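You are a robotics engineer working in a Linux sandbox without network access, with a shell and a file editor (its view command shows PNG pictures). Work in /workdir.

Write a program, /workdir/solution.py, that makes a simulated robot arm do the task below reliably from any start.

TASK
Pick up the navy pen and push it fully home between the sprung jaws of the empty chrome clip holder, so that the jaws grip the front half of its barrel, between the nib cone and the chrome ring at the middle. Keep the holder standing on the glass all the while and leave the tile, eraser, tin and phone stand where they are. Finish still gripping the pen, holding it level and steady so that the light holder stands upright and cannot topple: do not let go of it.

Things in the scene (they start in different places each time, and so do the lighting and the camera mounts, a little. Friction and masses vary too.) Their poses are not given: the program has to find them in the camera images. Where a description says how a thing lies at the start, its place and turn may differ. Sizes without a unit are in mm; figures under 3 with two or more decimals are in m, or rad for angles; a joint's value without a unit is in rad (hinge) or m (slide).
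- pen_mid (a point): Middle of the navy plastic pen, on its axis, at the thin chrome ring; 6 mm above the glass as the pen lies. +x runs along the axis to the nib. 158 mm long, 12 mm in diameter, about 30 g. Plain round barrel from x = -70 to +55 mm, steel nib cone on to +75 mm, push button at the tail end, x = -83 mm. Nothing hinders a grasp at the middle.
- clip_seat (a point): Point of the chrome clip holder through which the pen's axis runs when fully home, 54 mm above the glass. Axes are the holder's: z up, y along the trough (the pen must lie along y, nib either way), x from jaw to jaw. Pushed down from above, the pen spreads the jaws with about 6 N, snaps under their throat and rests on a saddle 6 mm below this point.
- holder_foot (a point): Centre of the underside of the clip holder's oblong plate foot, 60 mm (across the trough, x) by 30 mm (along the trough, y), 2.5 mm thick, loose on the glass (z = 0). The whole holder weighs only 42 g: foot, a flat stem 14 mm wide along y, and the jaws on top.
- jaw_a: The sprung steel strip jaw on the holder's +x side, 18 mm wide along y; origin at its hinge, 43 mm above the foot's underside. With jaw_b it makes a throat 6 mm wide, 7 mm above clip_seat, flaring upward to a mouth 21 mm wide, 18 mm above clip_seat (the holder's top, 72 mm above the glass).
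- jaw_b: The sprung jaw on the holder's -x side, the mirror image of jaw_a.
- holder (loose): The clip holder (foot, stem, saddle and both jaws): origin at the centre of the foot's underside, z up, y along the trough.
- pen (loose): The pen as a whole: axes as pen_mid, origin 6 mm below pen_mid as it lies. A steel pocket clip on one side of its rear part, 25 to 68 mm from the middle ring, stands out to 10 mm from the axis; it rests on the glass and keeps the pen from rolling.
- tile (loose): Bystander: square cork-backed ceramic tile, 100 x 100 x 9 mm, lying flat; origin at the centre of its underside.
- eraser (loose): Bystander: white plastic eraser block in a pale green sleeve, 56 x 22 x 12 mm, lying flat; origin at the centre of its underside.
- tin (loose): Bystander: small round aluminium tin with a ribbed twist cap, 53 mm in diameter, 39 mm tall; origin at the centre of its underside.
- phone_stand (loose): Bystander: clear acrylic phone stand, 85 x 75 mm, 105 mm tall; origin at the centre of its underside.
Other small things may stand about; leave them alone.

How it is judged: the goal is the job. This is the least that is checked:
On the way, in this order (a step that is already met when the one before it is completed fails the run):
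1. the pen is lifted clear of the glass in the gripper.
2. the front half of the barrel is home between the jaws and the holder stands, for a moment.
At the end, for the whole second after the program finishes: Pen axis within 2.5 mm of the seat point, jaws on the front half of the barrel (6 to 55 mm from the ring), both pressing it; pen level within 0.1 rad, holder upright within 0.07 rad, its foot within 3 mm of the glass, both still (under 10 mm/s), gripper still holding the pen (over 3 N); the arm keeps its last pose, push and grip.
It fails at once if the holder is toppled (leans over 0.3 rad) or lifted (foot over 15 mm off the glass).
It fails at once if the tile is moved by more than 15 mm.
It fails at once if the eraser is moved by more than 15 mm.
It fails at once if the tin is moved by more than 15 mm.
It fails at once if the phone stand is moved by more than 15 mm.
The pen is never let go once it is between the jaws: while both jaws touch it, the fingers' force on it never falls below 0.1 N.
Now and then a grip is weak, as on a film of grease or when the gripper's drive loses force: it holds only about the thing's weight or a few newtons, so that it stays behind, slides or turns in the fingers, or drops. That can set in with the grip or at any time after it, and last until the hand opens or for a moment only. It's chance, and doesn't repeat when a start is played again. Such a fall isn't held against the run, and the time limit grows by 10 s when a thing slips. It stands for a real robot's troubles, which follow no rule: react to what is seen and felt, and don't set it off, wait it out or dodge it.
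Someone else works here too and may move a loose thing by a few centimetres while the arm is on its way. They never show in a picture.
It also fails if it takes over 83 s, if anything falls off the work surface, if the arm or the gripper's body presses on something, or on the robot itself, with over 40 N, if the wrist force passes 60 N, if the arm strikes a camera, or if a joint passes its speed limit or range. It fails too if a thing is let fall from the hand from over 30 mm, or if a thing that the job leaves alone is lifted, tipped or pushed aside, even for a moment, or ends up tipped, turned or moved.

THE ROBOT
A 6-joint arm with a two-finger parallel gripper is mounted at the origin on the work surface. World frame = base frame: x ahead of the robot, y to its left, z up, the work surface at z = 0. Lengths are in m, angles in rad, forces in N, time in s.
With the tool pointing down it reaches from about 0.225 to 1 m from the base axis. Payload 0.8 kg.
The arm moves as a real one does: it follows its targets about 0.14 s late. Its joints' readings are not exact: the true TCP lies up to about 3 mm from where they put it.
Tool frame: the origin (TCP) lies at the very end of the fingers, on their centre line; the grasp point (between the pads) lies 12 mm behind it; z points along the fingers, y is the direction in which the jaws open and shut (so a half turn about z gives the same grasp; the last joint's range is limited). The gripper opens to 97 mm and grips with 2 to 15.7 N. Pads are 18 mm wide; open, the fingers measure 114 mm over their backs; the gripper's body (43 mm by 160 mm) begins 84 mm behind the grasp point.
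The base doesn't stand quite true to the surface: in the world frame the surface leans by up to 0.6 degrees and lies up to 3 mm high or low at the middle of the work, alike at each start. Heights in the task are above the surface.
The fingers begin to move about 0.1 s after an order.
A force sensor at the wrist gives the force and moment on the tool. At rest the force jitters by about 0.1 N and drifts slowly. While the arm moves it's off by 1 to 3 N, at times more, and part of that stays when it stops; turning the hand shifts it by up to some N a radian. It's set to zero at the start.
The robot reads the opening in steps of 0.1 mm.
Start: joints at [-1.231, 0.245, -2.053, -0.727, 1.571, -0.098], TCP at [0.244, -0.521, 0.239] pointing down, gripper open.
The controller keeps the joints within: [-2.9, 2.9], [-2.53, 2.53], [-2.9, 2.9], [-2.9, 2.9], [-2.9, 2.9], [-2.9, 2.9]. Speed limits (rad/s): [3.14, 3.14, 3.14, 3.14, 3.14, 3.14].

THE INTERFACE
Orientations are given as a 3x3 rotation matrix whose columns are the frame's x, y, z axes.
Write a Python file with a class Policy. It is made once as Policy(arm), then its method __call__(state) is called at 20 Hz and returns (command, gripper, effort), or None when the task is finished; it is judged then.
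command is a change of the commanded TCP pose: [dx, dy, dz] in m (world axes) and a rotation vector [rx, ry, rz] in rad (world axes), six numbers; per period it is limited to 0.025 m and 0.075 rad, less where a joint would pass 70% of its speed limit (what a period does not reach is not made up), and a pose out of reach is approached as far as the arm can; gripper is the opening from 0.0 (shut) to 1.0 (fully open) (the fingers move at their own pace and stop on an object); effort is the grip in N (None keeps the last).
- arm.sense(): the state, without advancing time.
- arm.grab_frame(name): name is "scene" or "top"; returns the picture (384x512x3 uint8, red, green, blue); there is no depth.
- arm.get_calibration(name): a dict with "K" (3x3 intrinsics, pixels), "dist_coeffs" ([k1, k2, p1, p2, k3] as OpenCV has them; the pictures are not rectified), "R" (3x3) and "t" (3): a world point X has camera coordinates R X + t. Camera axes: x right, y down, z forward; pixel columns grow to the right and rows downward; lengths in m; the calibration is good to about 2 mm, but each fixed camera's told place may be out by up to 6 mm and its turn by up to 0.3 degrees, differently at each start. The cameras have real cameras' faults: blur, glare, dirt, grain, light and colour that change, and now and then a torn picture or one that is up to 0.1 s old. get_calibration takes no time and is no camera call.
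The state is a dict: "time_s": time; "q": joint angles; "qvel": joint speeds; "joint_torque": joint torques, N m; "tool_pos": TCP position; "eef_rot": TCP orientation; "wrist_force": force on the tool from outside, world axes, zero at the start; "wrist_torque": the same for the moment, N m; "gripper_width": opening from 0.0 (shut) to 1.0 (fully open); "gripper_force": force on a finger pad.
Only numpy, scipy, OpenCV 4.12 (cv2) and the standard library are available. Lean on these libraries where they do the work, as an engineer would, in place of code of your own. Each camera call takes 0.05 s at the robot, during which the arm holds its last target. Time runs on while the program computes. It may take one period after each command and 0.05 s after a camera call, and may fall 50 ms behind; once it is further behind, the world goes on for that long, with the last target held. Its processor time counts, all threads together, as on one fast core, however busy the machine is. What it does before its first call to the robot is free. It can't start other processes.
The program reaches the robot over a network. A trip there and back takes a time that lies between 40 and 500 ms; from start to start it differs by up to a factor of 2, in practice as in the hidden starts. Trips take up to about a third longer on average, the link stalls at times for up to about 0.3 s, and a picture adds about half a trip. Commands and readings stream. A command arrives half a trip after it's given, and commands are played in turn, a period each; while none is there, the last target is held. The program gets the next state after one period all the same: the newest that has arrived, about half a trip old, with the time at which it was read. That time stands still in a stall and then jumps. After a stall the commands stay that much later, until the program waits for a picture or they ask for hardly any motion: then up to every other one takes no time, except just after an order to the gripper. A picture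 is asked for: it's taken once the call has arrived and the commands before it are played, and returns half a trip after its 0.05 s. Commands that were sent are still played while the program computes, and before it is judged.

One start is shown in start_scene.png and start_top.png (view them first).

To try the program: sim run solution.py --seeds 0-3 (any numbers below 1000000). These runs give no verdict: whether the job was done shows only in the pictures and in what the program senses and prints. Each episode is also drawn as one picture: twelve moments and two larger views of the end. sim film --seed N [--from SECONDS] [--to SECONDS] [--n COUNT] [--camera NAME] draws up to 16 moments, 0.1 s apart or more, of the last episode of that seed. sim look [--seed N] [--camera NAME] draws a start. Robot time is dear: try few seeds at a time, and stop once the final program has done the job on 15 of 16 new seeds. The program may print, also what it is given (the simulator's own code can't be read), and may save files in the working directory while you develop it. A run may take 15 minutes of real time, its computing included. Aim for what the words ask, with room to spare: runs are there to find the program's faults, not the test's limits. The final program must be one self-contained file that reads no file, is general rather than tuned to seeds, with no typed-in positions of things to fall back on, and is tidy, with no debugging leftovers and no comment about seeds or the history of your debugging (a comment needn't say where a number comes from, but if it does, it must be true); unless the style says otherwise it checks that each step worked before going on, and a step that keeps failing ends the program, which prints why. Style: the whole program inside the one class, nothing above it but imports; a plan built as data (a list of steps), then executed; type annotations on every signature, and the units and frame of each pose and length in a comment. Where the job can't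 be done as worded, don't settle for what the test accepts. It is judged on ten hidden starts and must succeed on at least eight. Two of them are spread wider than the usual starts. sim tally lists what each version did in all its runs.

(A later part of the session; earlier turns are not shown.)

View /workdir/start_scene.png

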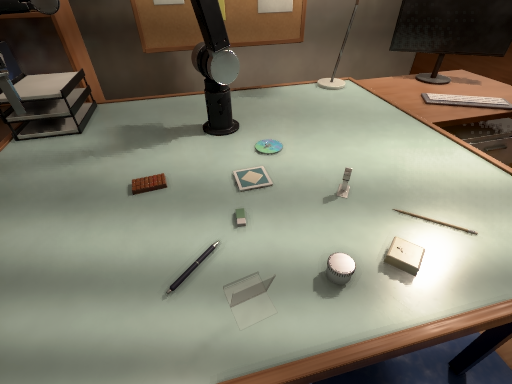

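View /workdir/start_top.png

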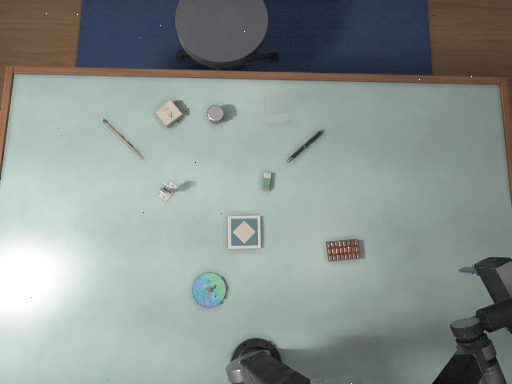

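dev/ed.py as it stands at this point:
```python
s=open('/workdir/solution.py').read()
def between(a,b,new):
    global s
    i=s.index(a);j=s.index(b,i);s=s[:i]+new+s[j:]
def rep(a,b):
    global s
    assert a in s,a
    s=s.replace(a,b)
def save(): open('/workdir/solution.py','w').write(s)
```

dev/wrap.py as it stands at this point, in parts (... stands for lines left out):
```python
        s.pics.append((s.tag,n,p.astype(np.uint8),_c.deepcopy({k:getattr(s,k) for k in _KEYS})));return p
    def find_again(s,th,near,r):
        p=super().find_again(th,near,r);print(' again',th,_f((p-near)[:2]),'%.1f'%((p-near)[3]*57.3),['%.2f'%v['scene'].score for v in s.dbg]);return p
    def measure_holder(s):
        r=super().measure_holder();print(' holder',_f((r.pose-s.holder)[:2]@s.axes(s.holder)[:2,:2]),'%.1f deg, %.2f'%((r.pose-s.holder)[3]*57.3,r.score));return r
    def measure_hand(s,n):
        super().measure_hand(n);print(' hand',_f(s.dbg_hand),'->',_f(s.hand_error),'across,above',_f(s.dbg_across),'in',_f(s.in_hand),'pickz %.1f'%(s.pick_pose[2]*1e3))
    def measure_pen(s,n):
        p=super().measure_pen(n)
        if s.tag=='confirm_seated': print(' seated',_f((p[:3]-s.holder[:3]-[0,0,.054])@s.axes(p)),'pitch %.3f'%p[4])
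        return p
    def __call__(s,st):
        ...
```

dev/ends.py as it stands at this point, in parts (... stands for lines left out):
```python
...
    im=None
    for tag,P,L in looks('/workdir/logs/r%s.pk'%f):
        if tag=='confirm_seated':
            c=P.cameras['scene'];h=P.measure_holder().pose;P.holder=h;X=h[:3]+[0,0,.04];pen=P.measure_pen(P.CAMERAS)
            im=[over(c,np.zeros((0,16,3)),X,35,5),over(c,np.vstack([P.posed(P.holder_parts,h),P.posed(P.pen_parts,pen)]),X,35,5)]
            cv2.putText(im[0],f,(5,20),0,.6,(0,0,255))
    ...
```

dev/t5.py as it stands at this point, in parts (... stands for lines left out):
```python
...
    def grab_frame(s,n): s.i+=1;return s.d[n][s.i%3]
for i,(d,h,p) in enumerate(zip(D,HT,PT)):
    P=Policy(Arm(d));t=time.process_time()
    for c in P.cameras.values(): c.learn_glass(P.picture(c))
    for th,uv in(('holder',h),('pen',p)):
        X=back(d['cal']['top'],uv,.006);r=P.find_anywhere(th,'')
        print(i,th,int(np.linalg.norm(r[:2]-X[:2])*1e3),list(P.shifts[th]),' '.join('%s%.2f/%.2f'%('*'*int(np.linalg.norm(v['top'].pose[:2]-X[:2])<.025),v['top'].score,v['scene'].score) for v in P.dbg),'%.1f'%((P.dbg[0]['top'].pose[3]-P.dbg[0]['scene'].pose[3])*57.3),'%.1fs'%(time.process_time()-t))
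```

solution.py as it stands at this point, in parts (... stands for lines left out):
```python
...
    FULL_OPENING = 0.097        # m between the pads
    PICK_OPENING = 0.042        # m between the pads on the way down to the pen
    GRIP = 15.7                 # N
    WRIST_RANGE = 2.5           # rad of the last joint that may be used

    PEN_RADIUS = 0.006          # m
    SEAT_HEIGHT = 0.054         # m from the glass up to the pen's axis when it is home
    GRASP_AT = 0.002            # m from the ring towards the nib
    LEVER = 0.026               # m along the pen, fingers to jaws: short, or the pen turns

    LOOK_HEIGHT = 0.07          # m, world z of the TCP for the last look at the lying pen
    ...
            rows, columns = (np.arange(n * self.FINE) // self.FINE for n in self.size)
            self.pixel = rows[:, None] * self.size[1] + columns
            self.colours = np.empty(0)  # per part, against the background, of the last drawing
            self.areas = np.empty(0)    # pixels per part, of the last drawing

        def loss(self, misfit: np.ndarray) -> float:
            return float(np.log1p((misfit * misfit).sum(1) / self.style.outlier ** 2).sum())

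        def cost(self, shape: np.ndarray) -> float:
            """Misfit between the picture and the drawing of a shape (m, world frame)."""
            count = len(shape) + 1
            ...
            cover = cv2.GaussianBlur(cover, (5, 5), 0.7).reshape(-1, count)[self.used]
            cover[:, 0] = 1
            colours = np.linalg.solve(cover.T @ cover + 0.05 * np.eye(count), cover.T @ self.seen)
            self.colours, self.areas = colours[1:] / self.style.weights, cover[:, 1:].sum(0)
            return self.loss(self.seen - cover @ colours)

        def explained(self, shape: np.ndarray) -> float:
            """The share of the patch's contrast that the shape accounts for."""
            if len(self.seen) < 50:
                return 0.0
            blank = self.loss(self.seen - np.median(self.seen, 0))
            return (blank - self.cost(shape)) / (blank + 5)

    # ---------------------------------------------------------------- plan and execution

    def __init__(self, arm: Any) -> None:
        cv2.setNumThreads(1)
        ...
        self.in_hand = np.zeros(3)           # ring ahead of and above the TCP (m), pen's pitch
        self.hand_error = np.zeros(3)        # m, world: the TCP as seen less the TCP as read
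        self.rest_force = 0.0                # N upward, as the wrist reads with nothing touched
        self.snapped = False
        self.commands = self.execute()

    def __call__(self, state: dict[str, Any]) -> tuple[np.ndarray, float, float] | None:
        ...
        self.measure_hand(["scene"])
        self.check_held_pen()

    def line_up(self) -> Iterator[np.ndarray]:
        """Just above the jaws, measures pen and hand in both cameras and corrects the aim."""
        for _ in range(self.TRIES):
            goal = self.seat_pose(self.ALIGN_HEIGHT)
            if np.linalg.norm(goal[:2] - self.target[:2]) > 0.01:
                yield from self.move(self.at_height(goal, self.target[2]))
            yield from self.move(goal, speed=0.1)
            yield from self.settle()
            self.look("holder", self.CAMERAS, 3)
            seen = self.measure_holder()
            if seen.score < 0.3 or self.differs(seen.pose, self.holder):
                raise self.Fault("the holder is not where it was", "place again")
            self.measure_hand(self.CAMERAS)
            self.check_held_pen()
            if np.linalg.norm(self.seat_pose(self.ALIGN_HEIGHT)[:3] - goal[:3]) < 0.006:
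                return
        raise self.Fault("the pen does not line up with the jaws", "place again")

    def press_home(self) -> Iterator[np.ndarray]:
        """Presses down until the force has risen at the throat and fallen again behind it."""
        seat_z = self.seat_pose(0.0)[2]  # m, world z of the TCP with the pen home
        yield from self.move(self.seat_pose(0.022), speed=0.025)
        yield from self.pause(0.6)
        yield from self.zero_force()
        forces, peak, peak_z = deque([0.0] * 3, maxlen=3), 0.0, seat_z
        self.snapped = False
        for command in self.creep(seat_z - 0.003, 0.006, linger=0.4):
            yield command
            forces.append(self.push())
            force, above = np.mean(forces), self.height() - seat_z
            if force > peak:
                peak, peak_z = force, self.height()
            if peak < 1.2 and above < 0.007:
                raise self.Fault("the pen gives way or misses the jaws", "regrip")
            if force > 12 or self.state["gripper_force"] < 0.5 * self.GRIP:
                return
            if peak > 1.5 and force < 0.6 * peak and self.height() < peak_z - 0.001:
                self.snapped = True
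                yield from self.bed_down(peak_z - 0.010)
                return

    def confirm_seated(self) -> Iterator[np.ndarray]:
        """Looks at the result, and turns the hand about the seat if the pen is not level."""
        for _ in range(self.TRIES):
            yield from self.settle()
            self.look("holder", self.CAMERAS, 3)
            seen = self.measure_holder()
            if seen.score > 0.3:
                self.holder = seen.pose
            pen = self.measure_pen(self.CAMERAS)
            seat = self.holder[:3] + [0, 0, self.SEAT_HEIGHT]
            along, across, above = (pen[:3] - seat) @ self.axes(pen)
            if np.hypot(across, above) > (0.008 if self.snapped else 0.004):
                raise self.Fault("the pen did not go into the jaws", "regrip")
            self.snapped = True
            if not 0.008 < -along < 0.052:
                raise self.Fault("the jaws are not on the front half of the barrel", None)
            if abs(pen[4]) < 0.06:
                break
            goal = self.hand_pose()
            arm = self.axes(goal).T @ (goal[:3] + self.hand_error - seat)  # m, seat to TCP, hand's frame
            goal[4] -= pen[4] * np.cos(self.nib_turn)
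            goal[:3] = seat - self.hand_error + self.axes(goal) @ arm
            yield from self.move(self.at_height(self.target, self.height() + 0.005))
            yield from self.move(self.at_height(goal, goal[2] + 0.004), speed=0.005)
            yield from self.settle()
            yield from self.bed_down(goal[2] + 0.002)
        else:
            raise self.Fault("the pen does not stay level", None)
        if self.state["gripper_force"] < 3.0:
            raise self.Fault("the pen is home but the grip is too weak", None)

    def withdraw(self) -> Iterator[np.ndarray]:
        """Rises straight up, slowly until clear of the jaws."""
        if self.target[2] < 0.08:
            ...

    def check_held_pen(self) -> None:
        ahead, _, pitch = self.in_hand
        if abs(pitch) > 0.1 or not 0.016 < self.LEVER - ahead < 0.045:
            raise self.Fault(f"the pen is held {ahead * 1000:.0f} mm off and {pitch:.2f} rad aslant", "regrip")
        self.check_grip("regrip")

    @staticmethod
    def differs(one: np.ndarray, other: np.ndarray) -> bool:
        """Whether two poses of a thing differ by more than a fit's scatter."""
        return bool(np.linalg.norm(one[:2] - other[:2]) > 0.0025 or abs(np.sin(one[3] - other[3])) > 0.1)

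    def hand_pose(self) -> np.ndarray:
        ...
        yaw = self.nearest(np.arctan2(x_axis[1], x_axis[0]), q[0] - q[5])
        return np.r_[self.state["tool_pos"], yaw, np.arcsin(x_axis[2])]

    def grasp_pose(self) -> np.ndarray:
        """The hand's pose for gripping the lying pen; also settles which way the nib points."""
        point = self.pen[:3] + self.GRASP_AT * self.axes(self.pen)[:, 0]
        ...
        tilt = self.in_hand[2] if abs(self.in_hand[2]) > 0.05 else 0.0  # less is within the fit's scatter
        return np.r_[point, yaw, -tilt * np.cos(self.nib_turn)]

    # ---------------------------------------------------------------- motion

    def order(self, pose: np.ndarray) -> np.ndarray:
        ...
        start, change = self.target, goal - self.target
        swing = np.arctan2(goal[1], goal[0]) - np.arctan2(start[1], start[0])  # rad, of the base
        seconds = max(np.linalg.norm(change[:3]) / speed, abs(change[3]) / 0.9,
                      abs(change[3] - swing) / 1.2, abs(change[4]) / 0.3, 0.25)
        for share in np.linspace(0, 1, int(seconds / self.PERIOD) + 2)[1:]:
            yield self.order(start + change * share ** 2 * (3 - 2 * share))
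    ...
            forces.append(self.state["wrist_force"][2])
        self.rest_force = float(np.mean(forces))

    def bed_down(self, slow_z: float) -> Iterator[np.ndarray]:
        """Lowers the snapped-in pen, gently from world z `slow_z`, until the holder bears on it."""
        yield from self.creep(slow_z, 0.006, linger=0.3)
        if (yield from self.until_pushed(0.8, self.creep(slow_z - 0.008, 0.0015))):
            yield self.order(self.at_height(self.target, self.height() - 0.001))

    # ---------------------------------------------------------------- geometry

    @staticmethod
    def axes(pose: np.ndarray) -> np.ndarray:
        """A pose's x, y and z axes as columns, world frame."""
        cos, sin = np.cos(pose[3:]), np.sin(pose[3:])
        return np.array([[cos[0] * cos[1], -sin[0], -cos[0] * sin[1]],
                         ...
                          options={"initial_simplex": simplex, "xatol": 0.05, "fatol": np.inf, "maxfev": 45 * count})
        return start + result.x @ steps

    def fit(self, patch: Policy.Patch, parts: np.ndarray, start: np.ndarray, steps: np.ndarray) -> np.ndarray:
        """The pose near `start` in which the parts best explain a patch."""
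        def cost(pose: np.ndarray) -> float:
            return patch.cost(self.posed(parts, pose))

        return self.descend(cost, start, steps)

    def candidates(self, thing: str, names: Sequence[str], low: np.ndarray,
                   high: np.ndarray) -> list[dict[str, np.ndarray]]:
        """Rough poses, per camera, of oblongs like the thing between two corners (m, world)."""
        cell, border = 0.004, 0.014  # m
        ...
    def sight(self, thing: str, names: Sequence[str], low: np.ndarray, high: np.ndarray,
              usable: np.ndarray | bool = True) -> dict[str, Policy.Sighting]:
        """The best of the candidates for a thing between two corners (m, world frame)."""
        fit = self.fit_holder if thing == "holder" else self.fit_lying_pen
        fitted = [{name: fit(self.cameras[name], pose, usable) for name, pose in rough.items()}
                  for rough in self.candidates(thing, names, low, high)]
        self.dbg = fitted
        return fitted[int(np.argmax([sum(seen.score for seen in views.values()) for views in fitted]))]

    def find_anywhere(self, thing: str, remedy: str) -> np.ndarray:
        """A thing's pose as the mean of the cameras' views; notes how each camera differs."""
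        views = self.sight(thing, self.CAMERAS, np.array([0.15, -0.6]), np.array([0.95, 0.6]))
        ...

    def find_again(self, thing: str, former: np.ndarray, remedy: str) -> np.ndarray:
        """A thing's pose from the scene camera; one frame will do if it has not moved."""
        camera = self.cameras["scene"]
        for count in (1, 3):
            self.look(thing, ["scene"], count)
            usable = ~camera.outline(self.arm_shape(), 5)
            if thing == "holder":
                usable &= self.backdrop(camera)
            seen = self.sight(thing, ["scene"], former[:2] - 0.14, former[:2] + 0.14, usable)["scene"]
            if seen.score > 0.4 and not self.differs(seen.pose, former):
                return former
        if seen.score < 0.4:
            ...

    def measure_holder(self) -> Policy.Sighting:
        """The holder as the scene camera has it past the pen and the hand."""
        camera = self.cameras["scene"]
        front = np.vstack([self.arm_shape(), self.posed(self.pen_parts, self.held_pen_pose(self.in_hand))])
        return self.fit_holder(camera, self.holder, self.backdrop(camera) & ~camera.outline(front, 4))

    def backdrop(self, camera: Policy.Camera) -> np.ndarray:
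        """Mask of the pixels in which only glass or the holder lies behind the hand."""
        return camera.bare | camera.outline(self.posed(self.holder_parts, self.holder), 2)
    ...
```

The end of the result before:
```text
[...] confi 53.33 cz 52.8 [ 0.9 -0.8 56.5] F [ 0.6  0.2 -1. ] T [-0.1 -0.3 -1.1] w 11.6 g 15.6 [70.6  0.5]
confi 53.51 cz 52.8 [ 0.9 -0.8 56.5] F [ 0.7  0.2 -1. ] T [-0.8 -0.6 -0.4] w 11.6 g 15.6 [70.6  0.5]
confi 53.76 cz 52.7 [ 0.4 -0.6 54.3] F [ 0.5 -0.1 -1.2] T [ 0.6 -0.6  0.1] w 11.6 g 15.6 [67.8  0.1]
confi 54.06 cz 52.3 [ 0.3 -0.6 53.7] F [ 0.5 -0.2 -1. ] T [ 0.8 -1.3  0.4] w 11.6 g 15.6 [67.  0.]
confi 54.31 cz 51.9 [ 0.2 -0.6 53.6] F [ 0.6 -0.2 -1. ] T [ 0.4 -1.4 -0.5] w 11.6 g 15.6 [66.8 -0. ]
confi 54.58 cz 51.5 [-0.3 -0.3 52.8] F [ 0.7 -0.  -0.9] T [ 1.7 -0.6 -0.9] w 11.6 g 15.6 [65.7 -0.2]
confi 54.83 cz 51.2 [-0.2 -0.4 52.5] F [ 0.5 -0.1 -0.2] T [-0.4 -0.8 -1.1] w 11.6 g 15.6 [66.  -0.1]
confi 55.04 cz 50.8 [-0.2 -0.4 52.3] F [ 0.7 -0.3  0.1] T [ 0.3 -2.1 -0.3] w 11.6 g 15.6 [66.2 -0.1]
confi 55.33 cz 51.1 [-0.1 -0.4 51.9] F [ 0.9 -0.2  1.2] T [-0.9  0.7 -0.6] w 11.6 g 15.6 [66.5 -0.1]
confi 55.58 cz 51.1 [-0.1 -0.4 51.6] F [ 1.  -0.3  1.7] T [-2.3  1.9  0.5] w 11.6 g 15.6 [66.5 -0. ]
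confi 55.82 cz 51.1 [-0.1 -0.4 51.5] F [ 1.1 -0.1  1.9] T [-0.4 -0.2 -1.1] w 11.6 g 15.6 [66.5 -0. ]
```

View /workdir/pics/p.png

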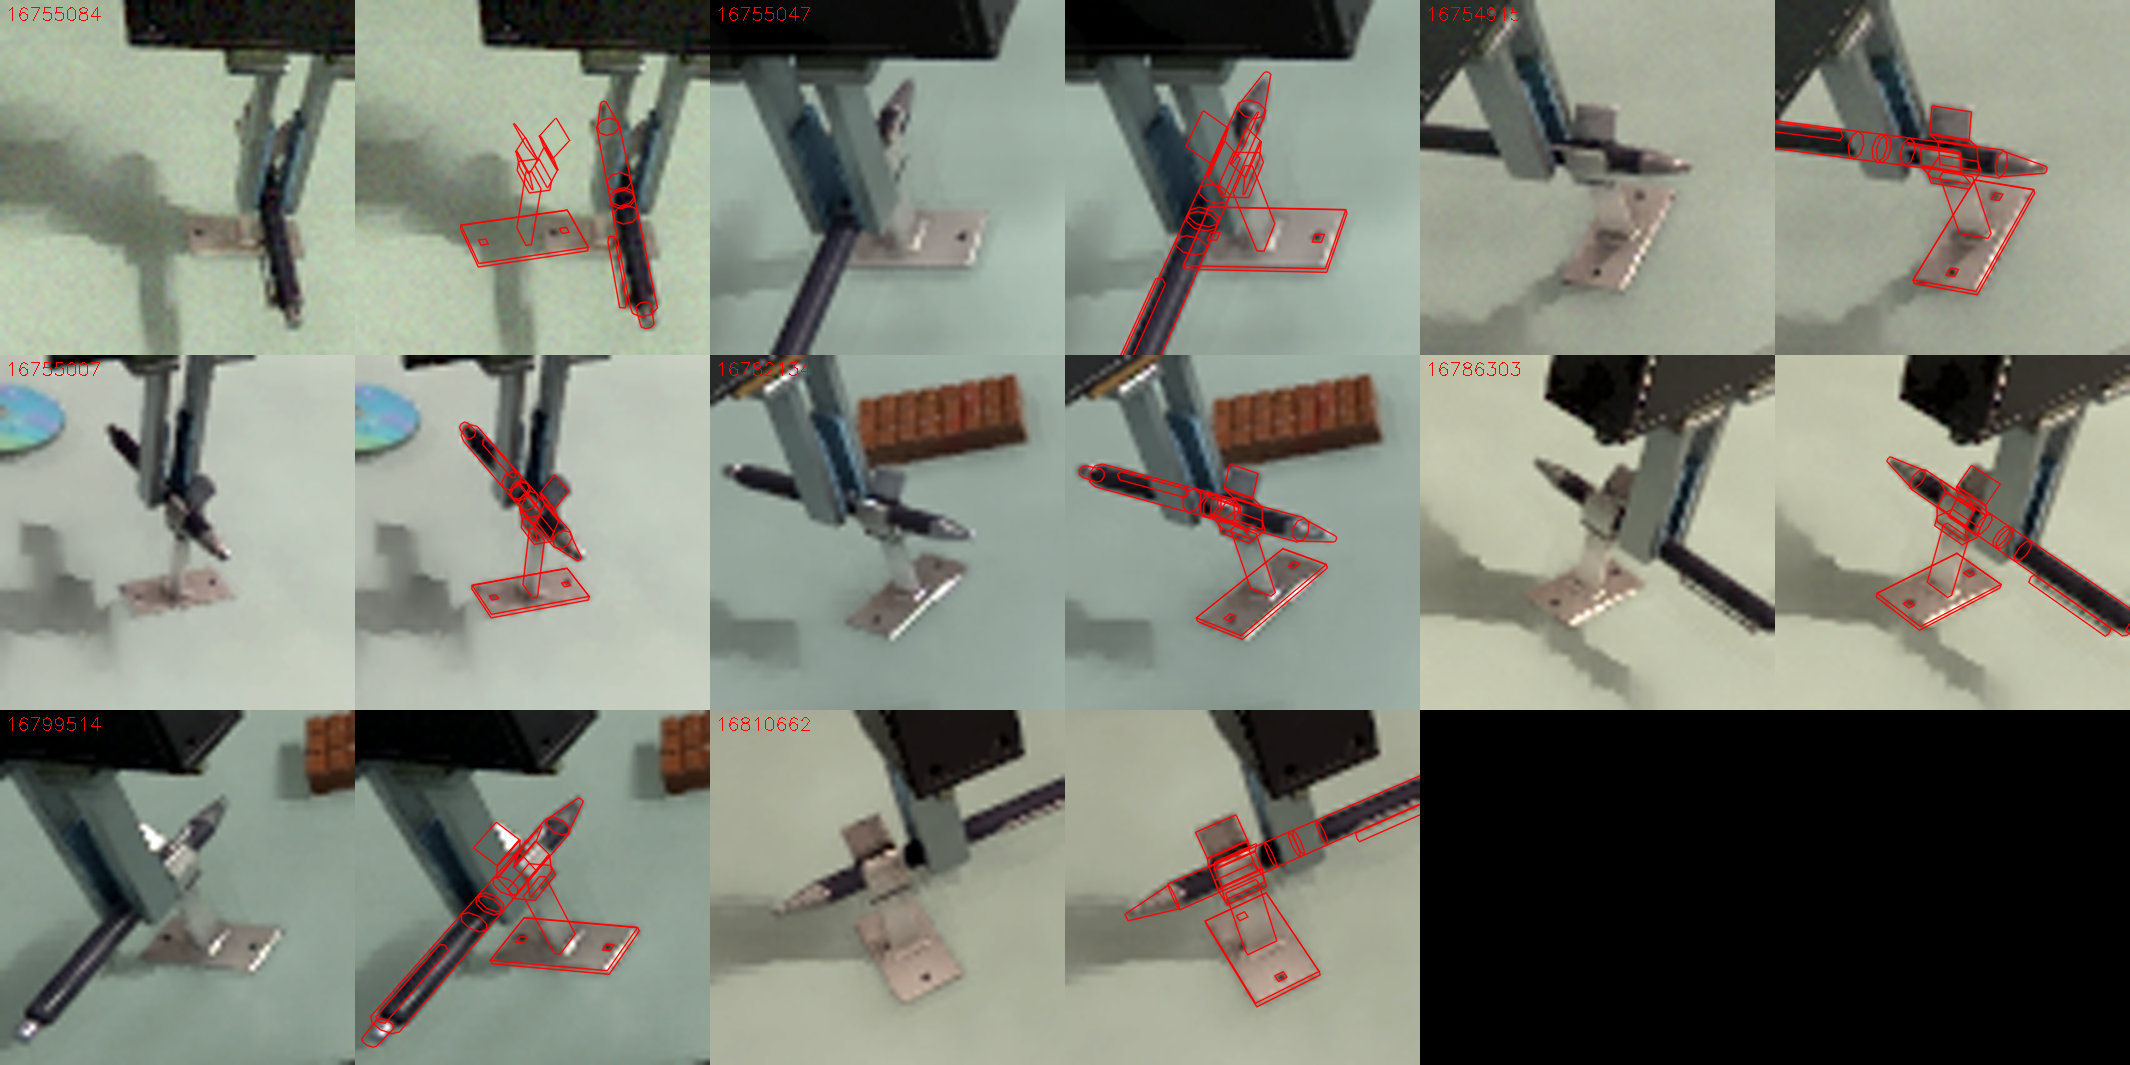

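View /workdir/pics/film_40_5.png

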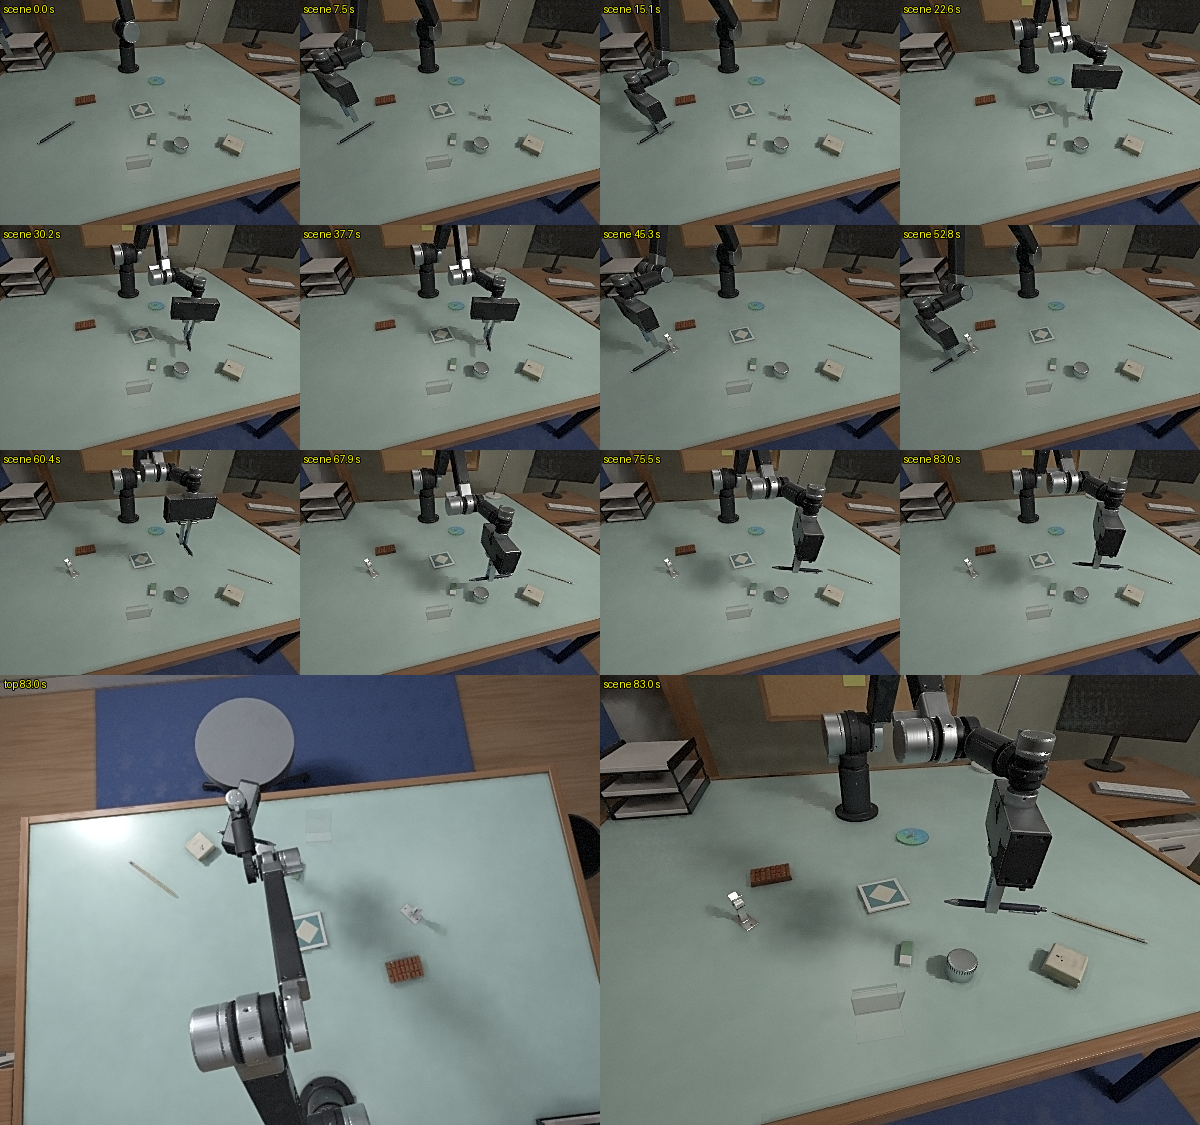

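```bash
cd /workdir/dev; python3 - <<'E'
from ed import *
rep("WRIST_RANGE = 2.5 ","WRIST_RANGE = 2.6 ")
rep("GRASP_AT = 0.002 ","GRASP_AT = 0.004 ")
rep('''    LEVER = 0.026 ''','''    SNAP_DEPTH = 0.011          # m that the pen sinks from the greatest force to the saddle
    LEVER = 0.026 ''')
between("        def loss(self","        def cost(self",'''        def losses(self, misfit: np.ndarray) -> np.ndarray:
            return np.log1p((misfit * misfit).sum(1) / self.style.outlier ** 2)

''')
rep("return self.loss(self.seen - cover @ colours)","return float(self.losses(self.seen - cover @ colours).sum())")
rep("self.colours, self.areas = colours[1:] / self.style.weights, cover[:, 1:].sum(0)","self.colours = colours[1:] / self.style.weights")
rep("            self.areas = np.empty(0)    # pixels per part, of the last drawing\n","")
between("        def explained(","    # ---------------------------------------------------------------- plan",'''        def explained(self, shape: np.ndarray) -> float:
            """The share of the patch's contrast, grain aside, that the shape accounts for."""
            if len(self.seen) < 50:
                return 0.0
            blank = self.losses(self.seen - np.median(self.seen, 0))
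            grain = len(blank) * np.percentile(blank, 30)
            return float((blank.sum() - self.cost(shape)) / (blank.sum() - grain + 5))

''')
rep("        self.snapped = False\n        self.commands","        self.bedded = False                  # whether the saddle was felt under the pen\n        self.commands")
between("    def line_up(","    def withdraw(",'''    def line_up(self) -> Iterator[np.ndarray]:
        """Just above the jaws, measures pen and hand in both cameras and corrects the aim."""
        for _ in range(self.TRIES):
            goal = self.seat_pose(self.ALIGN_HEIGHT)
            if np.linalg.norm(goal[:2] - self.target[:2]) > 0.01:
                yield from self.move(self.at_height(goal, self.target[2]))
            yield from self.move(goal, speed=0.1)
            yield from self.settle()
            self.look("holder", self.CAMERAS, 3)
            if not self.holder_in_place():
                raise self.Fault("the holder is not where it was", "place again")
            self.measure_hand(self.CAMERAS)
            self.check_held_pen()
            if np.linalg.norm(self.seat_pose(self.ALIGN_HEIGHT)[:3] - goal[:3]) < 0.009:
                return
        raise self.Fault("the pen does not line up with the jaws", "place again")

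    def press_home(self) -> Iterator[np.ndarray]:
        """Presses until the force has risen at the throat, fallen, and risen on the saddle."""
        seat_z = self.seat_pose(0.0)[2]  # m, world z of the TCP with the pen home
        yield from self.move(self.seat_pose(0.022), speed=0.025)
        yield from self.pause(0.6)
        yield from self.zero_force()
        forces, peak, peak_z = deque([0.0] * 3, maxlen=3), 0.0, seat_z
        self.bedded = False
        for command in self.creep(seat_z - 0.003, 0.006, linger=0.4):
            yield command
            forces.append(self.push())
            force, above = np.mean(forces), self.height() - seat_z
            if force > peak:
                peak, peak_z = force, self.height()
            if above > 0.009:
                self.check_grip("regrip")
            if peak < 1.2 and above < 0.008:
                raise self.Fault("the pen gives way or misses the jaws", "regrip")
            if force > 12:
                return
            if peak > 1.5 and force < 0.6 * peak and self.height() < peak_z - 0.001:
                self.bedded = yield from self.bed_down(peak_z - self.SNAP_DEPTH, 0.004)
                return

    def confirm_seated(self) -> Iterator[np.ndarray]:
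        """Looks at the result, and levels the pen if it has turned in the fingers.

        A pen in the jaws would take the holder up with it, so the hand is withdrawn only
        when neither the feel nor the pictures say that it is in.
        """
        seat = self.holder[:3] + [0, 0, self.SEAT_HEIGHT]
        misread = self.in_hand[2] - self.true_tilt()  # rad, the fit's own error from this side
        inside = False
        for _ in range(self.TRIES):
            yield from self.settle()
            self.look("holder", self.CAMERAS, 3)
            pen = self.measure_pen(self.CAMERAS)
            along, _, above = (pen[:3] - seat) @ self.axes(pen)
            pitch = pen[4] - misread
            felt = self.bedded and pitch < 0.25
            inside = inside or felt or (above < 0.007 and self.holder_in_place(0.007))
            if not inside:
                raise self.Fault("the pen did not go into the jaws", "regrip")
            if not 0.008 < -along < 0.052:
                raise self.Fault("the jaws are not on the front half of the barrel", None)
            if abs(pitch) < 0.06 and (self.bedded or abs(above) < 0.002):
                break
            yield from self.level_pen(seat, pitch, above)
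        else:
            raise self.Fault("the pen does not stay level", None)
        if self.state["gripper_force"] < 3.0:
            raise self.Fault("the pen is home but the grip is too weak", None)

''')
rep("        if abs(pitch) > 0.1 or not 0.016 < self.LEVER - ahead < 0.045:","        if abs(pitch) > 0.1 or abs(ahead + self.GRASP_AT) > 0.015:")
rep('''    @staticmethod
    def differs(one: np.ndarray, other: np.ndarray) -> bool:
        """Whether two poses of a thing differ by more than a fit's scatter."""
        return bool(np.linalg.norm(one[:2] - other[:2]) > 0.0025 or''','''    def true_tilt(self) -> float:
        """The pen's pitch in the fingers, rad; none if that is within a fit's scatter."""
        return float(self.in_hand[2]) if abs(self.in_hand[2]) > 0.05 else 0.0

    @staticmethod
    def differs(one: np.ndarray, other: np.ndarray, distance: float = 0.003) -> bool:
        """Whether two poses of a thing are more than `distance` m apart, or turned."""
        return bool(np.linalg.norm(one[:2] - other[:2]) > distance or''')
between("    def grasp_pose(","    # ---------------------------------------------------------------- motion",'''    def yaw_at(self, point: np.ndarray, yaw: float) -> tuple[float, bool]:
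        """The hand's yaw unwound for a point (m, world), and whether the wrist can take it."""
        bearing = np.arctan2(point[1], point[0])
        yaw = self.nearest(yaw, bearing)
        return yaw, abs(yaw - bearing) < self.WRIST_RANGE

    def trough_heading(self) -> float:
        """The way along the trough (rad, world) in which the scene camera sees the jaws
        in front of the fingers, if the nib points that way."""
        towards = self.cameras["scene"].told_eye - self.holder[:3]
        return self.nearest(self.holder[3] + np.pi / 2, np.arctan2(towards[1], towards[0]), np.pi)

    def grasp_pose(self) -> np.ndarray:
        """The hand's pose for gripping the lying pen; also settles `nib_turn`."""
        point = self.pen[:3] + self.GRASP_AT * self.axes(self.pen)[:, 0]
        choices = []
        for turn in (0.0, np.pi):
            yaw, can_pick = self.yaw_at(point, self.pen[3] - turn)
            later, can_place = self.yaw_at(self.holder, self.trough_heading() - turn)
            choices.append((not can_pick, not can_place, abs(yaw - self.target[3]) + abs(later - yaw), yaw, turn))
        yaw, self.nib_turn = min(choices)[3:]
        return np.r_[point, yaw, 0.0]

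    def seat_pose(self, above: float) -> np.ndarray:
        """The hand's pose that holds the pen level along the trough, `above` m over the seat."""
        seat = self.holder[:3] + [0, 0, self.SEAT_HEIGHT + above]
        yaw, possible = self.yaw_at(seat, self.trough_heading() - self.nib_turn)
        if not possible:
            yaw, _ = self.yaw_at(seat, yaw + np.pi)
        lever = max(self.LEVER, self.in_hand[0] + 0.02)  # m: the jaws keep well off the ring
        pen_axes = self.axes(np.r_[seat, yaw + self.nib_turn, 0.0])
        point = seat - pen_axes @ [lever, 0.0, self.in_hand[1]] - self.hand_error
        return np.r_[point, yaw, -self.true_tilt() * np.cos(self.nib_turn)]

''')
between("    def bed_down(","    # ---------------------------------------------------------------- geometry",'''    def bed_down(self, home_z: float, further: float) -> Iterator[np.ndarray]:
        """Lowers the TCP to world z `home_z` and gently up to `further` m more, until the
        holder bears the pen; returns whether it does."""
        yield from self.creep(home_z, 0.012, linger=0.3)
        bears = yield from self.until_pushed(0.8, self.creep(home_z - further, 0.0015, linger=0.6))
        if bears:
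            yield self.order(self.at_height(self.target, self.height() - 0.0006))
        return bears

    def level_pen(self, seat: np.ndarray, pitch: float, above: float) -> Iterator[np.ndarray]:
        """Turns the hand about the seat (m, world) to take out the pen's pitch and its
        height `above` the seat (m), unloading it first."""
        goal = self.hand_pose()
        offset = self.axes(goal).T @ (goal[:3] + self.hand_error - seat)  # m, hand's frame
        goal[4] -= pitch * np.cos(self.nib_turn)
        goal[:3] = seat - self.hand_error + self.axes(goal) @ offset - [0, 0, above]
        yield from self.move(self.at_height(self.target, max(self.height() + 0.004, goal[2])))
        yield from self.move(self.at_height(goal, goal[2] + 0.002))
        yield from self.settle()
        self.bedded = yield from self.bed_down(goal[2] + 0.001, 0.002)

''')
rep("abs(change[4]) / 0.3","abs(change[4]) / 0.1")
between("    def fit(self","    def candidates(",'''    def fit(self, patch: Policy.Patch, parts: np.ndarray, start: np.ndarray, steps: np.ndarray) -> np.ndarray:
        """The pose near `start` in which the parts best explain a patch."""
        def cost(pose: np.ndarray) -> float:
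            stray = np.linalg.norm(pose[:3] - start[:3]) / 0.005
            return patch.cost(self.posed(parts, pose)) + stray ** 4

        return self.descend(cost, start, steps)

''')
rep('''            if thing == "holder":
                usable &= self.backdrop(camera)
            seen = self.sight(thing, ["scene"], former[:2] - 0.14, former[:2] + 0.14, usable)["scene"]
''','''            if thing == "holder":
                usable &= self.backdrop(camera)
            seen = self.sight(thing, ["scene"], former[:2] - reach, former[:2] + reach, usable)["scene"]
''')
rep('''        camera = self.cameras["scene"]
        for count in (1, 3):''','''        camera = self.cameras["scene"]
        reach = 0.09 if thing == "holder" else 0.14  # m searched about the former place
        for count in (1, 3):''')
between('''        fit = self.fit_holder if''',"    def find_anywhere(",'''        fit, parts = {"holder": (self.fit_holder, self.holder_parts), "pen": (self.fit_lying_pen, self.pen_parts)}[thing]

        def judge(camera: Policy.Camera, rough: np.ndarray) -> Policy.Sighting:
            pose, score = fit(camera, rough, usable)
            covered = camera.outline(self.posed(parts, pose), 0)
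            in_view = np.count_nonzero(covered & usable) / max(np.count_nonzero(covered), 1)
            return self.Sighting(pose, score * min(in_view / 0.75, 1.0) ** 2)

        fitted = [{name: judge(self.cameras[name], pose) for name, pose in rough.items()}
                  for rough in self.candidates(thing, names, low, high)]
        self.dbg = fitted
        return fitted[int(np.argmax([sum(seen.score for seen in views.values()) for views in fitted]))]

''')
between("    def measure_holder(","    def backdrop(",'''    def holder_in_place(self, distance: float = 0.004) -> bool:
        """Whether the scene camera sees the holder, past pen and hand, within `distance` m
        of where it is thought to be."""
        camera = self.cameras["scene"]
        front = np.vstack([self.arm_shape(), self.posed(self.pen_parts, self.held_pen_pose(self.in_hand))])
        seen = self.fit_holder(camera, self.holder, self.backdrop(camera) & ~camera.outline(front, 3))
        self.dbg_h = seen
        return seen.score > 0.3 and np.linalg.norm(seen.pose[:2] - self.holder[:2]) < distance

''')
save()
w=open('wrap.py').read()
w=w.replace("'snapped'","'bedded'").replace('''    def measure_holder(s):
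        r=super().measure_holder();print(''','''    def holder_in_place(s,*a):
        ok=super().holder_in_place(*a);r=s.dbg_h;print(''').replace("r.score));return r","r.score));return ok")
w=w.replace("'pitch %.3f'%p[4])","'pitch %.3f'%p[4],s.bedded);s.holder_in_place()")
open('wrap.py','w').write(w)
o=open('ends.py').read().replace("h=P.measure_holder().pose;P.holder=h;","P.holder_in_place();h=P.dbg_h.pose;");open('ends.py','w').write(o)
t=open('t5.py').read().replace("P.learn","P.learn").replace("for c in P.cameras.values(): c.learn_glass(P.picture(c))","""sm=sys.argv[1] if len(sys.argv)>1 else None
    for n,c in P.cameras.items():
        im=P.picture(n,3)
        if n==sm:
            yy,xx=np.mgrid[:384,:512];a=0
            for uv in(h,p):
                u=proj(d['cal'][n],back(d['cal']['top'],uv,.01)+[0,0,.01]);a=np.maximum(a,np.exp(-(np.hypot(xx-u[0],yy-u[1])/35)**4))
            noise=im-cv2.medianBlur(im,3);bg=cv2.medianBlur(im.astype(np.uint8),41).astype(np.float32);a=a[...,None]
            sd=1.48*np.median(abs(noise[150:300,100:400]))*1.1
            im=((1-a)*im+a*(.3*cv2.GaussianBlur(im,(0,0),1.2)+.7*(.6*bg+.4*bg.mean(2,keepdims=True))+np.random.randn(384,512,3)*sd)).astype(np.float32).clip(0,255)
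        c.learn_glass(im)""").replace("r=P.find_anywhere(th,'')","\n        try: r=P.find_anywhere(th,'')\n        except Exception as e: print(i,e);continue")
open('t5.py','w').write(t)
E
export OPENBLAS_NUM_THREADS=1; python3 t5.py > /tmp/a & python3 t5.py top >/tmp/b & python3 t5.py scene >/tmp/c; wait; grep holder /tmp/a; echo; cat /tmp/b; echo; cat /tmp/c
```

```text
0 holder 382 ['top', 'scene'] *0.68/0.86 1.53/0.32 0.49/0.30 *0.56/0.86 1.30/0.78 -0.7 1.0s
1 holder 199 ['top', 'scene'] *0.84/0.91 1.78/0.46 1.37/0.67 0.84/0.33 1.71/0.84 -2.1 1.2s
2 holder 562 ['top', 'scene'] *0.88/0.91 0.96/0.56 0.57/0.90 0.67/1.11 0.66/1.41 1.3 1.3s
3 holder 7 ['top', 'scene'] *0.89/1.65 0.52/0.81 0.52/0.00 1.31/1.06 0.79/1.00 0.5 1.1s
4 holder 530 ['top'] *0.95/1.00 1.79/0.60 0.41/0.84 0.17/0.43 0.67/0.31 0.9 1.1s
5 holder 457 ['top', 'scene'] *0.75/0.89 0.40/0.75 1.00/1.63 1.32/1.60 0.98/1.01 0.9 1.1s
6 holder 1 ['top', 'scene'] *0.84/0.96 0.52/0.62 0.95/0.70 0.41/0.82 0.62/0.46 0.7 1.1s
7 holder 2 ['top', 'scene'] *0.70/0.93 *0.69/0.92 0.99/0.51 0.55/0.51 1.24/0.38 1.2 1.2s
8 holder 522 ['top', 'scene'] *0.82/0.58 0.57/0.30 0.87/0.28 0.31/0.52 1.72/0.37 2.8 1.1s
9 holder 345 ['top', 'scene'] *0.73/0.87 0.75/0.77 1.12/0.75 1.55/1.32 1.55/1.45 5.0 1.0s
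10 holder 5 ['top', 'scene'] *0.97/0.77 0.34/0.58 0.36/0.49 1.04/0.38 0.38/0.00 -1.6 1.2s
11 holder 632 ['top', 'scene'] *0.74/1.14 0.49/1.51 0.52/0.81 0.47/1.64 0.65/0.40 0.7 1.2s
12 holder 338 ['top', 'scene'] *0.80/0.81 0.69/2.20 0.33/0.39 1.13/0.41 0.41/0.35 -1.4 1.1s
13 holder 214 ['top', 'scene'] *0.77/1.00 0.89/0.33 0.41/0.32 *0.77/1.00 0.60/2.04 -1.3 1.2s
14 holder 269 ['top', 'scene'] *0.92/1.18 1.17/1.07 0.42/1.31 0.29/0.82 1.07/1.20 -0.5 1.2s
15 holder 479 ['top', 'scene'] *0.84/0.84 *0.84/0.84 0.57/1.39 2.58/0.47 2.86/0.59 -0.5 1.2s
16 holder 5 ['top', 'scene'] *0.92/0.41 0.34/0.00 0.52/0.34 0.16/0.97 0.44/0.87 -0.1 1.2s
17 holder 9 ['top', 'scene'] *0.75/0.82 0.73/0.49 0.63/0.58 0.54/0.84 0.95/0.39 -1.3 1.2s
18 holder 218 ['top', 'scene'] *0.90/0.91 0.98/0.29 0.63/2.24 0.62/0.99 0.66/0.86 2.1 1.2s
19 holder 255 ['top', 'scene'] *0.89/0.96 0.60/0.53 0.59/0.26 0.43/1.90 0.39/0.36 0.7 1.1s

0 holder 230 ['top', 'scene'] 1.51/0.32 0.49/0.30 1.30/0.78 *0.53/0.86 1.02/1.08 2.3 1.2s
0 pen 15 ['scene'] *0.24/0.79 0.26/0.10 0.02/0.17 0.12/0.31 0.13/0.12 -0.0 2.5s
1 holder 199 ['top', 'scene'] *0.84/0.91 1.89/0.46 1.38/0.67 0.86/0.33 1.70/0.84 0.7 1.3s
1 pen 16 ['scene'] *0.27/0.92 0.00/0.12 0.01/0.00 0.00/0.04 0.00/0.00 0.1 2.7s
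2 holder 562 ['top', 'scene'] 0.96/0.56 0.57/0.90 0.67/1.11 *0.60/0.91 0.66/1.41 -8.3 1.3s
2 pen 6 ['scene'] *0.20/0.84 0.20/0.03 0.14/0.18 0.09/0.21 0.09/0.07 0.2 2.6s
3 holder 7 ['top', 'scene'] 0.52/0.81 *0.86/1.65 0.52/0.00 1.19/1.06 0.80/1.00 -0.5 1.3s
3 the pen is not to be seen
4 holder 530 ['top'] 1.79/0.60 0.41/0.84 *0.48/1.00 0.17/0.43 0.91/0.31 17.0 1.3s
4 pen 9 ['scene'] 0.48/0.50 *0.26/0.81 0.35/0.31 0.28/0.34 0.26/0.03 0.7 2.6s
5 holder 457 ['top', 'scene'] *0.77/0.89 0.40/0.75 1.00/1.63 1.32/1.60 0.98/1.01 1.5 1.2s
5 pen 9 ['scene'] *0.30/0.88 0.01/0.42 0.20/0.01 0.11/0.38 0.07/0.09 0.3 2.5s
6 holder 1 ['top', 'scene'] 0.52/0.62 *0.81/0.96 0.95/0.70 0.42/0.82 0.61/0.46 -0.1 1.2s
6 pen 7 ['scene'] *0.20/0.86 0.10/0.09 0.01/0.31 0.00/0.31 0.04/0.36 0.5 2.5s
7 holder 337 ['top', 'scene'] *0.76/0.93 1.00/0.51 0.56/0.51 1.24/0.38 1.35/0.36 0.9 1.2s
7 pen 3 ['scene'] *0.26/0.95 0.11/0.12 0.00/0.00 0.00/0.00 0.00/0.00 -0.2 2.6s
8 holder 522 ['top', 'scene'] *0.56/0.58 0.51/0.30 1.06/0.28 0.31/0.52 1.72/0.37 5.4 1.1s
8 pen 13 ['scene'] *0.29/0.87 0.34/0.32 0.17/0.06 0.24/0.06 0.23/0.24 -0.2 2.3s
9 holder 345 ['top', 'scene'] 0.75/0.77 1.12/0.75 1.55/1.32 1.55/1.45 1.42/0.00 3.8 1.2s
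9 pen 7 ['scene'] *0.18/0.88 0.01/0.17 0.24/0.19 0.00/0.23 0.00/0.00 -0.9 2.4s
10 holder 671 ['top', 'scene'] 0.34/0.58 0.36/0.49 1.04/0.38 0.38/0.00 0.98/0.47 -6.1 1.4s
10 pen 5 ['top', 'scene'] *0.31/0.79 0.16/0.10 0.07/0.11 0.08/0.30 0.16/0.27 0.5 2.6s
11 holder 632 ['top', 'scene'] 0.49/1.51 0.52/0.81 0.47/1.64 0.65/0.40 0.44/0.32 -2.3 1.3s
11 pen 13 ['scene'] *0.13/0.71 0.12/0.12 0.02/0.28 0.08/0.12 0.24/0.17 -0.2 2.6s
12 holder 338 ['top', 'scene'] *0.67/0.81 0.69/2.20 0.33/0.39 1.13/0.41 0.41/0.35 1.9 1.1s
12 pen 12 ['scene'] *0.29/0.88 0.24/0.06 0.01/0.00 0.25/0.00 0.03/0.00 -0.3 2.5s
13 holder 215 ['top', 'scene'] *0.53/1.00 0.75/0.33 0.41/0.32 0.59/2.04 0.13/0.36 -1.1 1.0s
13 pen 8 ['scene'] 0.18/0.11 *0.24/0.93 0.05/0.12 0.14/0.06 0.21/0.14 -180.5 2.3s
14 holder 269 ['top', 'scene'] *0.93/1.18 1.17/1.07 0.41/1.31 0.28/0.82 1.07/1.20 1.1 1.3s
14 pen 7 ['scene'] *0.23/0.88 0.00/0.01 0.00/0.02 0.17/0.14 0.13/0.24 0.3 2.6s
15 holder 479 ['top', 'scene'] *0.82/0.84 0.57/1.39 2.58/0.47 2.86/0.59 0.39/0.34 1.2 1.1s
15 pen 14 ['scene'] *0.27/0.73 0.14/0.08 0.03/0.10 0.00/0.00 0.37/0.40 0.4 2.5s
16 holder 473 ['top', 'scene'] *0.89/0.41 0.34/0.00 0.62/0.34 0.16/0.97 0.44/0.87 0.9 1.3s
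16 pen 10 ['scene'] *0.28/0.76 0.16/0.11 0.06/0.00 0.21/0.20 0.24/0.40 1.0 2.5s
17 holder 9 ['top', 'scene'] 0.72/0.49 0.63/0.58 0.54/0.84 0.82/0.39 *0.62/0.84 -3.0 1.3s
17 pen 14 ['scene'] *0.20/0.86 0.22/0.14 0.26/0.13 0.00/0.00 0.05/0.06 0.2 2.7s
18 holder 218 ['top', 'scene'] *0.94/0.91 1.00/0.29 0.64/2.24 0.62/0.99 0.66/0.86 1.2 1.3s
18 pen 8 ['scene'] *0.25/0.89 0.00/0.34 0.22/0.33 *0.04/0.10 0.28/0.23 0.0 2.6s
19 holder 255 ['top', 'scene'] *0.80/0.96 0.60/0.53 0.59/0.26 0.43/1.90 0.39/0.36 0.6 1.2s
19 pen 7 ['scene'] *0.26/0.85 0.15/0.24 0.00/0.11 0.19/0.13 0.02/0.16 -0.2 2.6s

0 holder 382 ['top', 'scene'] 0.49/0.32 1.53/0.32 1.30/0.78 1.01/1.08 1.46/1.06 2.0 1.2s
0 pen 7 ['top'] *0.95/0.23 0.26/0.10 0.01/0.18 0.12/0.31 0.14/0.12 1.3 2.6s
1 holder 199 ['top', 'scene'] 1.78/0.46 *0.84/0.90 1.37/0.65 0.84/0.33 1.71/0.88 2.4 1.1s
1 pen 10 ['top', 'scene'] *0.94/0.42 0.00/0.10 0.01/0.00 0.00/0.04 0.00/0.00 0.4 2.5s
2 holder 562 ['top', 'scene'] *0.88/0.95 0.96/0.56 0.57/0.37 0.67/1.11 0.66/1.41 1.4 1.3s
2 pen 4 ['top'] *0.87/0.26 0.20/0.03 0.02/0.18 0.09/0.21 0.09/0.07 0.2 2.6s
3 holder 420 ['top', 'scene'] 0.52/0.81 0.52/0.00 1.31/1.06 *0.89/0.84 0.79/1.00 -0.5 1.2s
3 the pen is not to be seen
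4 holder 533 ['top', 'scene'] 1.79/0.56 0.41/0.55 *0.95/0.69 0.17/0.45 0.67/0.33 8.9 1.2s
4 pen 1 ['top'] 0.47/0.49 *0.90/0.19 0.35/0.31 0.28/0.33 0.26/0.03 0.8 2.3s
5 holder 457 ['top', 'scene'] 0.40/0.75 *0.75/0.89 1.00/1.63 1.32/1.60 0.98/1.01 -3.7 1.0s
5 pen 6 ['top'] *0.99/0.22 0.01/0.42 0.20/0.01 0.11/0.38 0.07/0.09 -178.0 2.1s
6 holder 1 ['top', 'scene'] 0.52/0.74 *0.84/0.97 0.95/0.56 0.41/0.84 0.62/0.46 -2.4 1.0s
6 pen 5 ['top'] *0.87/0.23 0.10/0.08 0.01/0.30 0.00/0.31 0.19/0.31 -179.2 2.0s
7 holder 337 ['top', 'scene'] 0.99/0.51 0.55/0.51 1.24/0.38 1.36/0.36 1.05/0.37 -2.6 1.0s
7 pen 2 ['top', 'scene'] *0.93/0.30 0.11/0.12 0.00/0.00 0.00/0.00 0.00/0.00 -0.9 2.1s
8 holder 246 ['top'] *0.82/0.00 0.25/0.29 0.57/0.42 0.87/0.28 0.31/0.52 -7.2 0.9s
8 pen 9 ['top'] *0.98/0.17 0.34/0.32 0.17/0.06 0.24/0.06 0.23/0.24 -0.3 2.0s
9 holder 345 ['top', 'scene'] 0.75/0.77 1.12/0.75 1.55/1.32 1.55/1.45 *0.73/0.94 3.8 1.1s
9 pen 3 ['top'] *0.92/0.25 0.11/0.05 0.01/0.17 0.24/0.19 0.00/0.00 180.1 2.5s
10 holder 5 ['top', 'scene'] *0.97/0.91 0.34/0.58 0.36/0.49 1.04/0.38 0.38/0.00 -0.1 1.3s
10 pen 4 ['top'] *0.98/0.21 0.16/0.10 0.07/0.11 0.08/0.30 0.16/0.27 -179.7 2.6s
11 holder 632 ['top', 'scene'] 0.49/1.51 0.52/0.81 0.47/1.64 0.65/0.40 0.44/0.32 -2.3 1.3s
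11 pen 2 ['top'] *0.93/0.18 0.12/0.12 0.02/0.28 0.08/0.12 0.26/0.17 -0.6 2.7s
12 holder 338 ['top', 'scene'] *0.80/0.86 0.69/2.23 0.33/0.38 1.13/0.53 0.41/0.35 -1.1 1.1s
12 pen 5 ['top'] *0.97/0.28 0.24/0.06 0.01/0.00 0.25/0.00 0.03/0.00 0.1 2.5s
13 holder 215 ['top', 'scene'] *0.77/0.93 0.89/0.34 0.41/0.33 0.60/2.11 0.14/0.37 -1.9 1.0s
13 pen 5 ['top'] 0.18/0.11 *0.97/0.27 0.05/0.12 0.15/0.07 0.21/0.14 -0.1 2.2s
14 holder 270 ['top', 'scene'] 1.17/1.07 0.42/1.30 *0.92/0.55 0.29/0.82 1.07/1.22 1.3 1.2s
14 pen 4 ['top'] *0.97/0.24 0.00/0.01 0.00/0.02 0.20/0.14 0.09/0.24 -178.8 2.9s
15 holder 479 ['top', 'scene'] *0.84/0.97 0.57/1.38 0.18/0.29 2.58/0.47 2.86/0.59 -1.9 1.1s
15 pen 4 ['top'] *0.91/0.13 0.14/0.08 0.29/0.06 0.00/0.00 0.36/0.39 1.3 2.5s
16 holder 473 ['top', 'scene'] *0.92/0.22 0.52/0.43 0.34/0.00 0.16/0.97 0.44/0.87 2.9 1.2s
16 pen 4 ['top'] *0.91/0.21 0.16/0.11 0.06/0.00 0.21/0.20 0.23/0.40 1.1 2.5s
17 holder 8 ['top', 'scene'] *0.75/0.91 0.73/0.49 0.63/0.58 0.54/0.84 0.95/0.39 0.0 1.2s
17 pen 5 ['top'] *0.84/0.19 0.22/0.14 0.26/0.13 0.00/0.00 0.05/0.06 0.4 2.6s
18 holder 218 ['top', 'scene'] *0.90/0.89 0.98/0.29 0.63/2.21 0.62/0.99 0.66/0.86 2.4 1.2s
18 pen 2 ['top'] *0.90/0.23 0.00/0.34 0.11/0.12 0.22/0.33 0.04/0.21 0.3 2.4s
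19 holder 255 ['top', 'scene'] *0.89/0.92 0.60/0.53 0.59/0.26 0.43/1.91 0.25/0.56 3.4 1.2s
19 pen 3 ['top', 'scene'] *0.97/0.35 0.30/0.05 0.15/0.23 0.00/0.11 0.20/0.13 -0.1 2.6s
```

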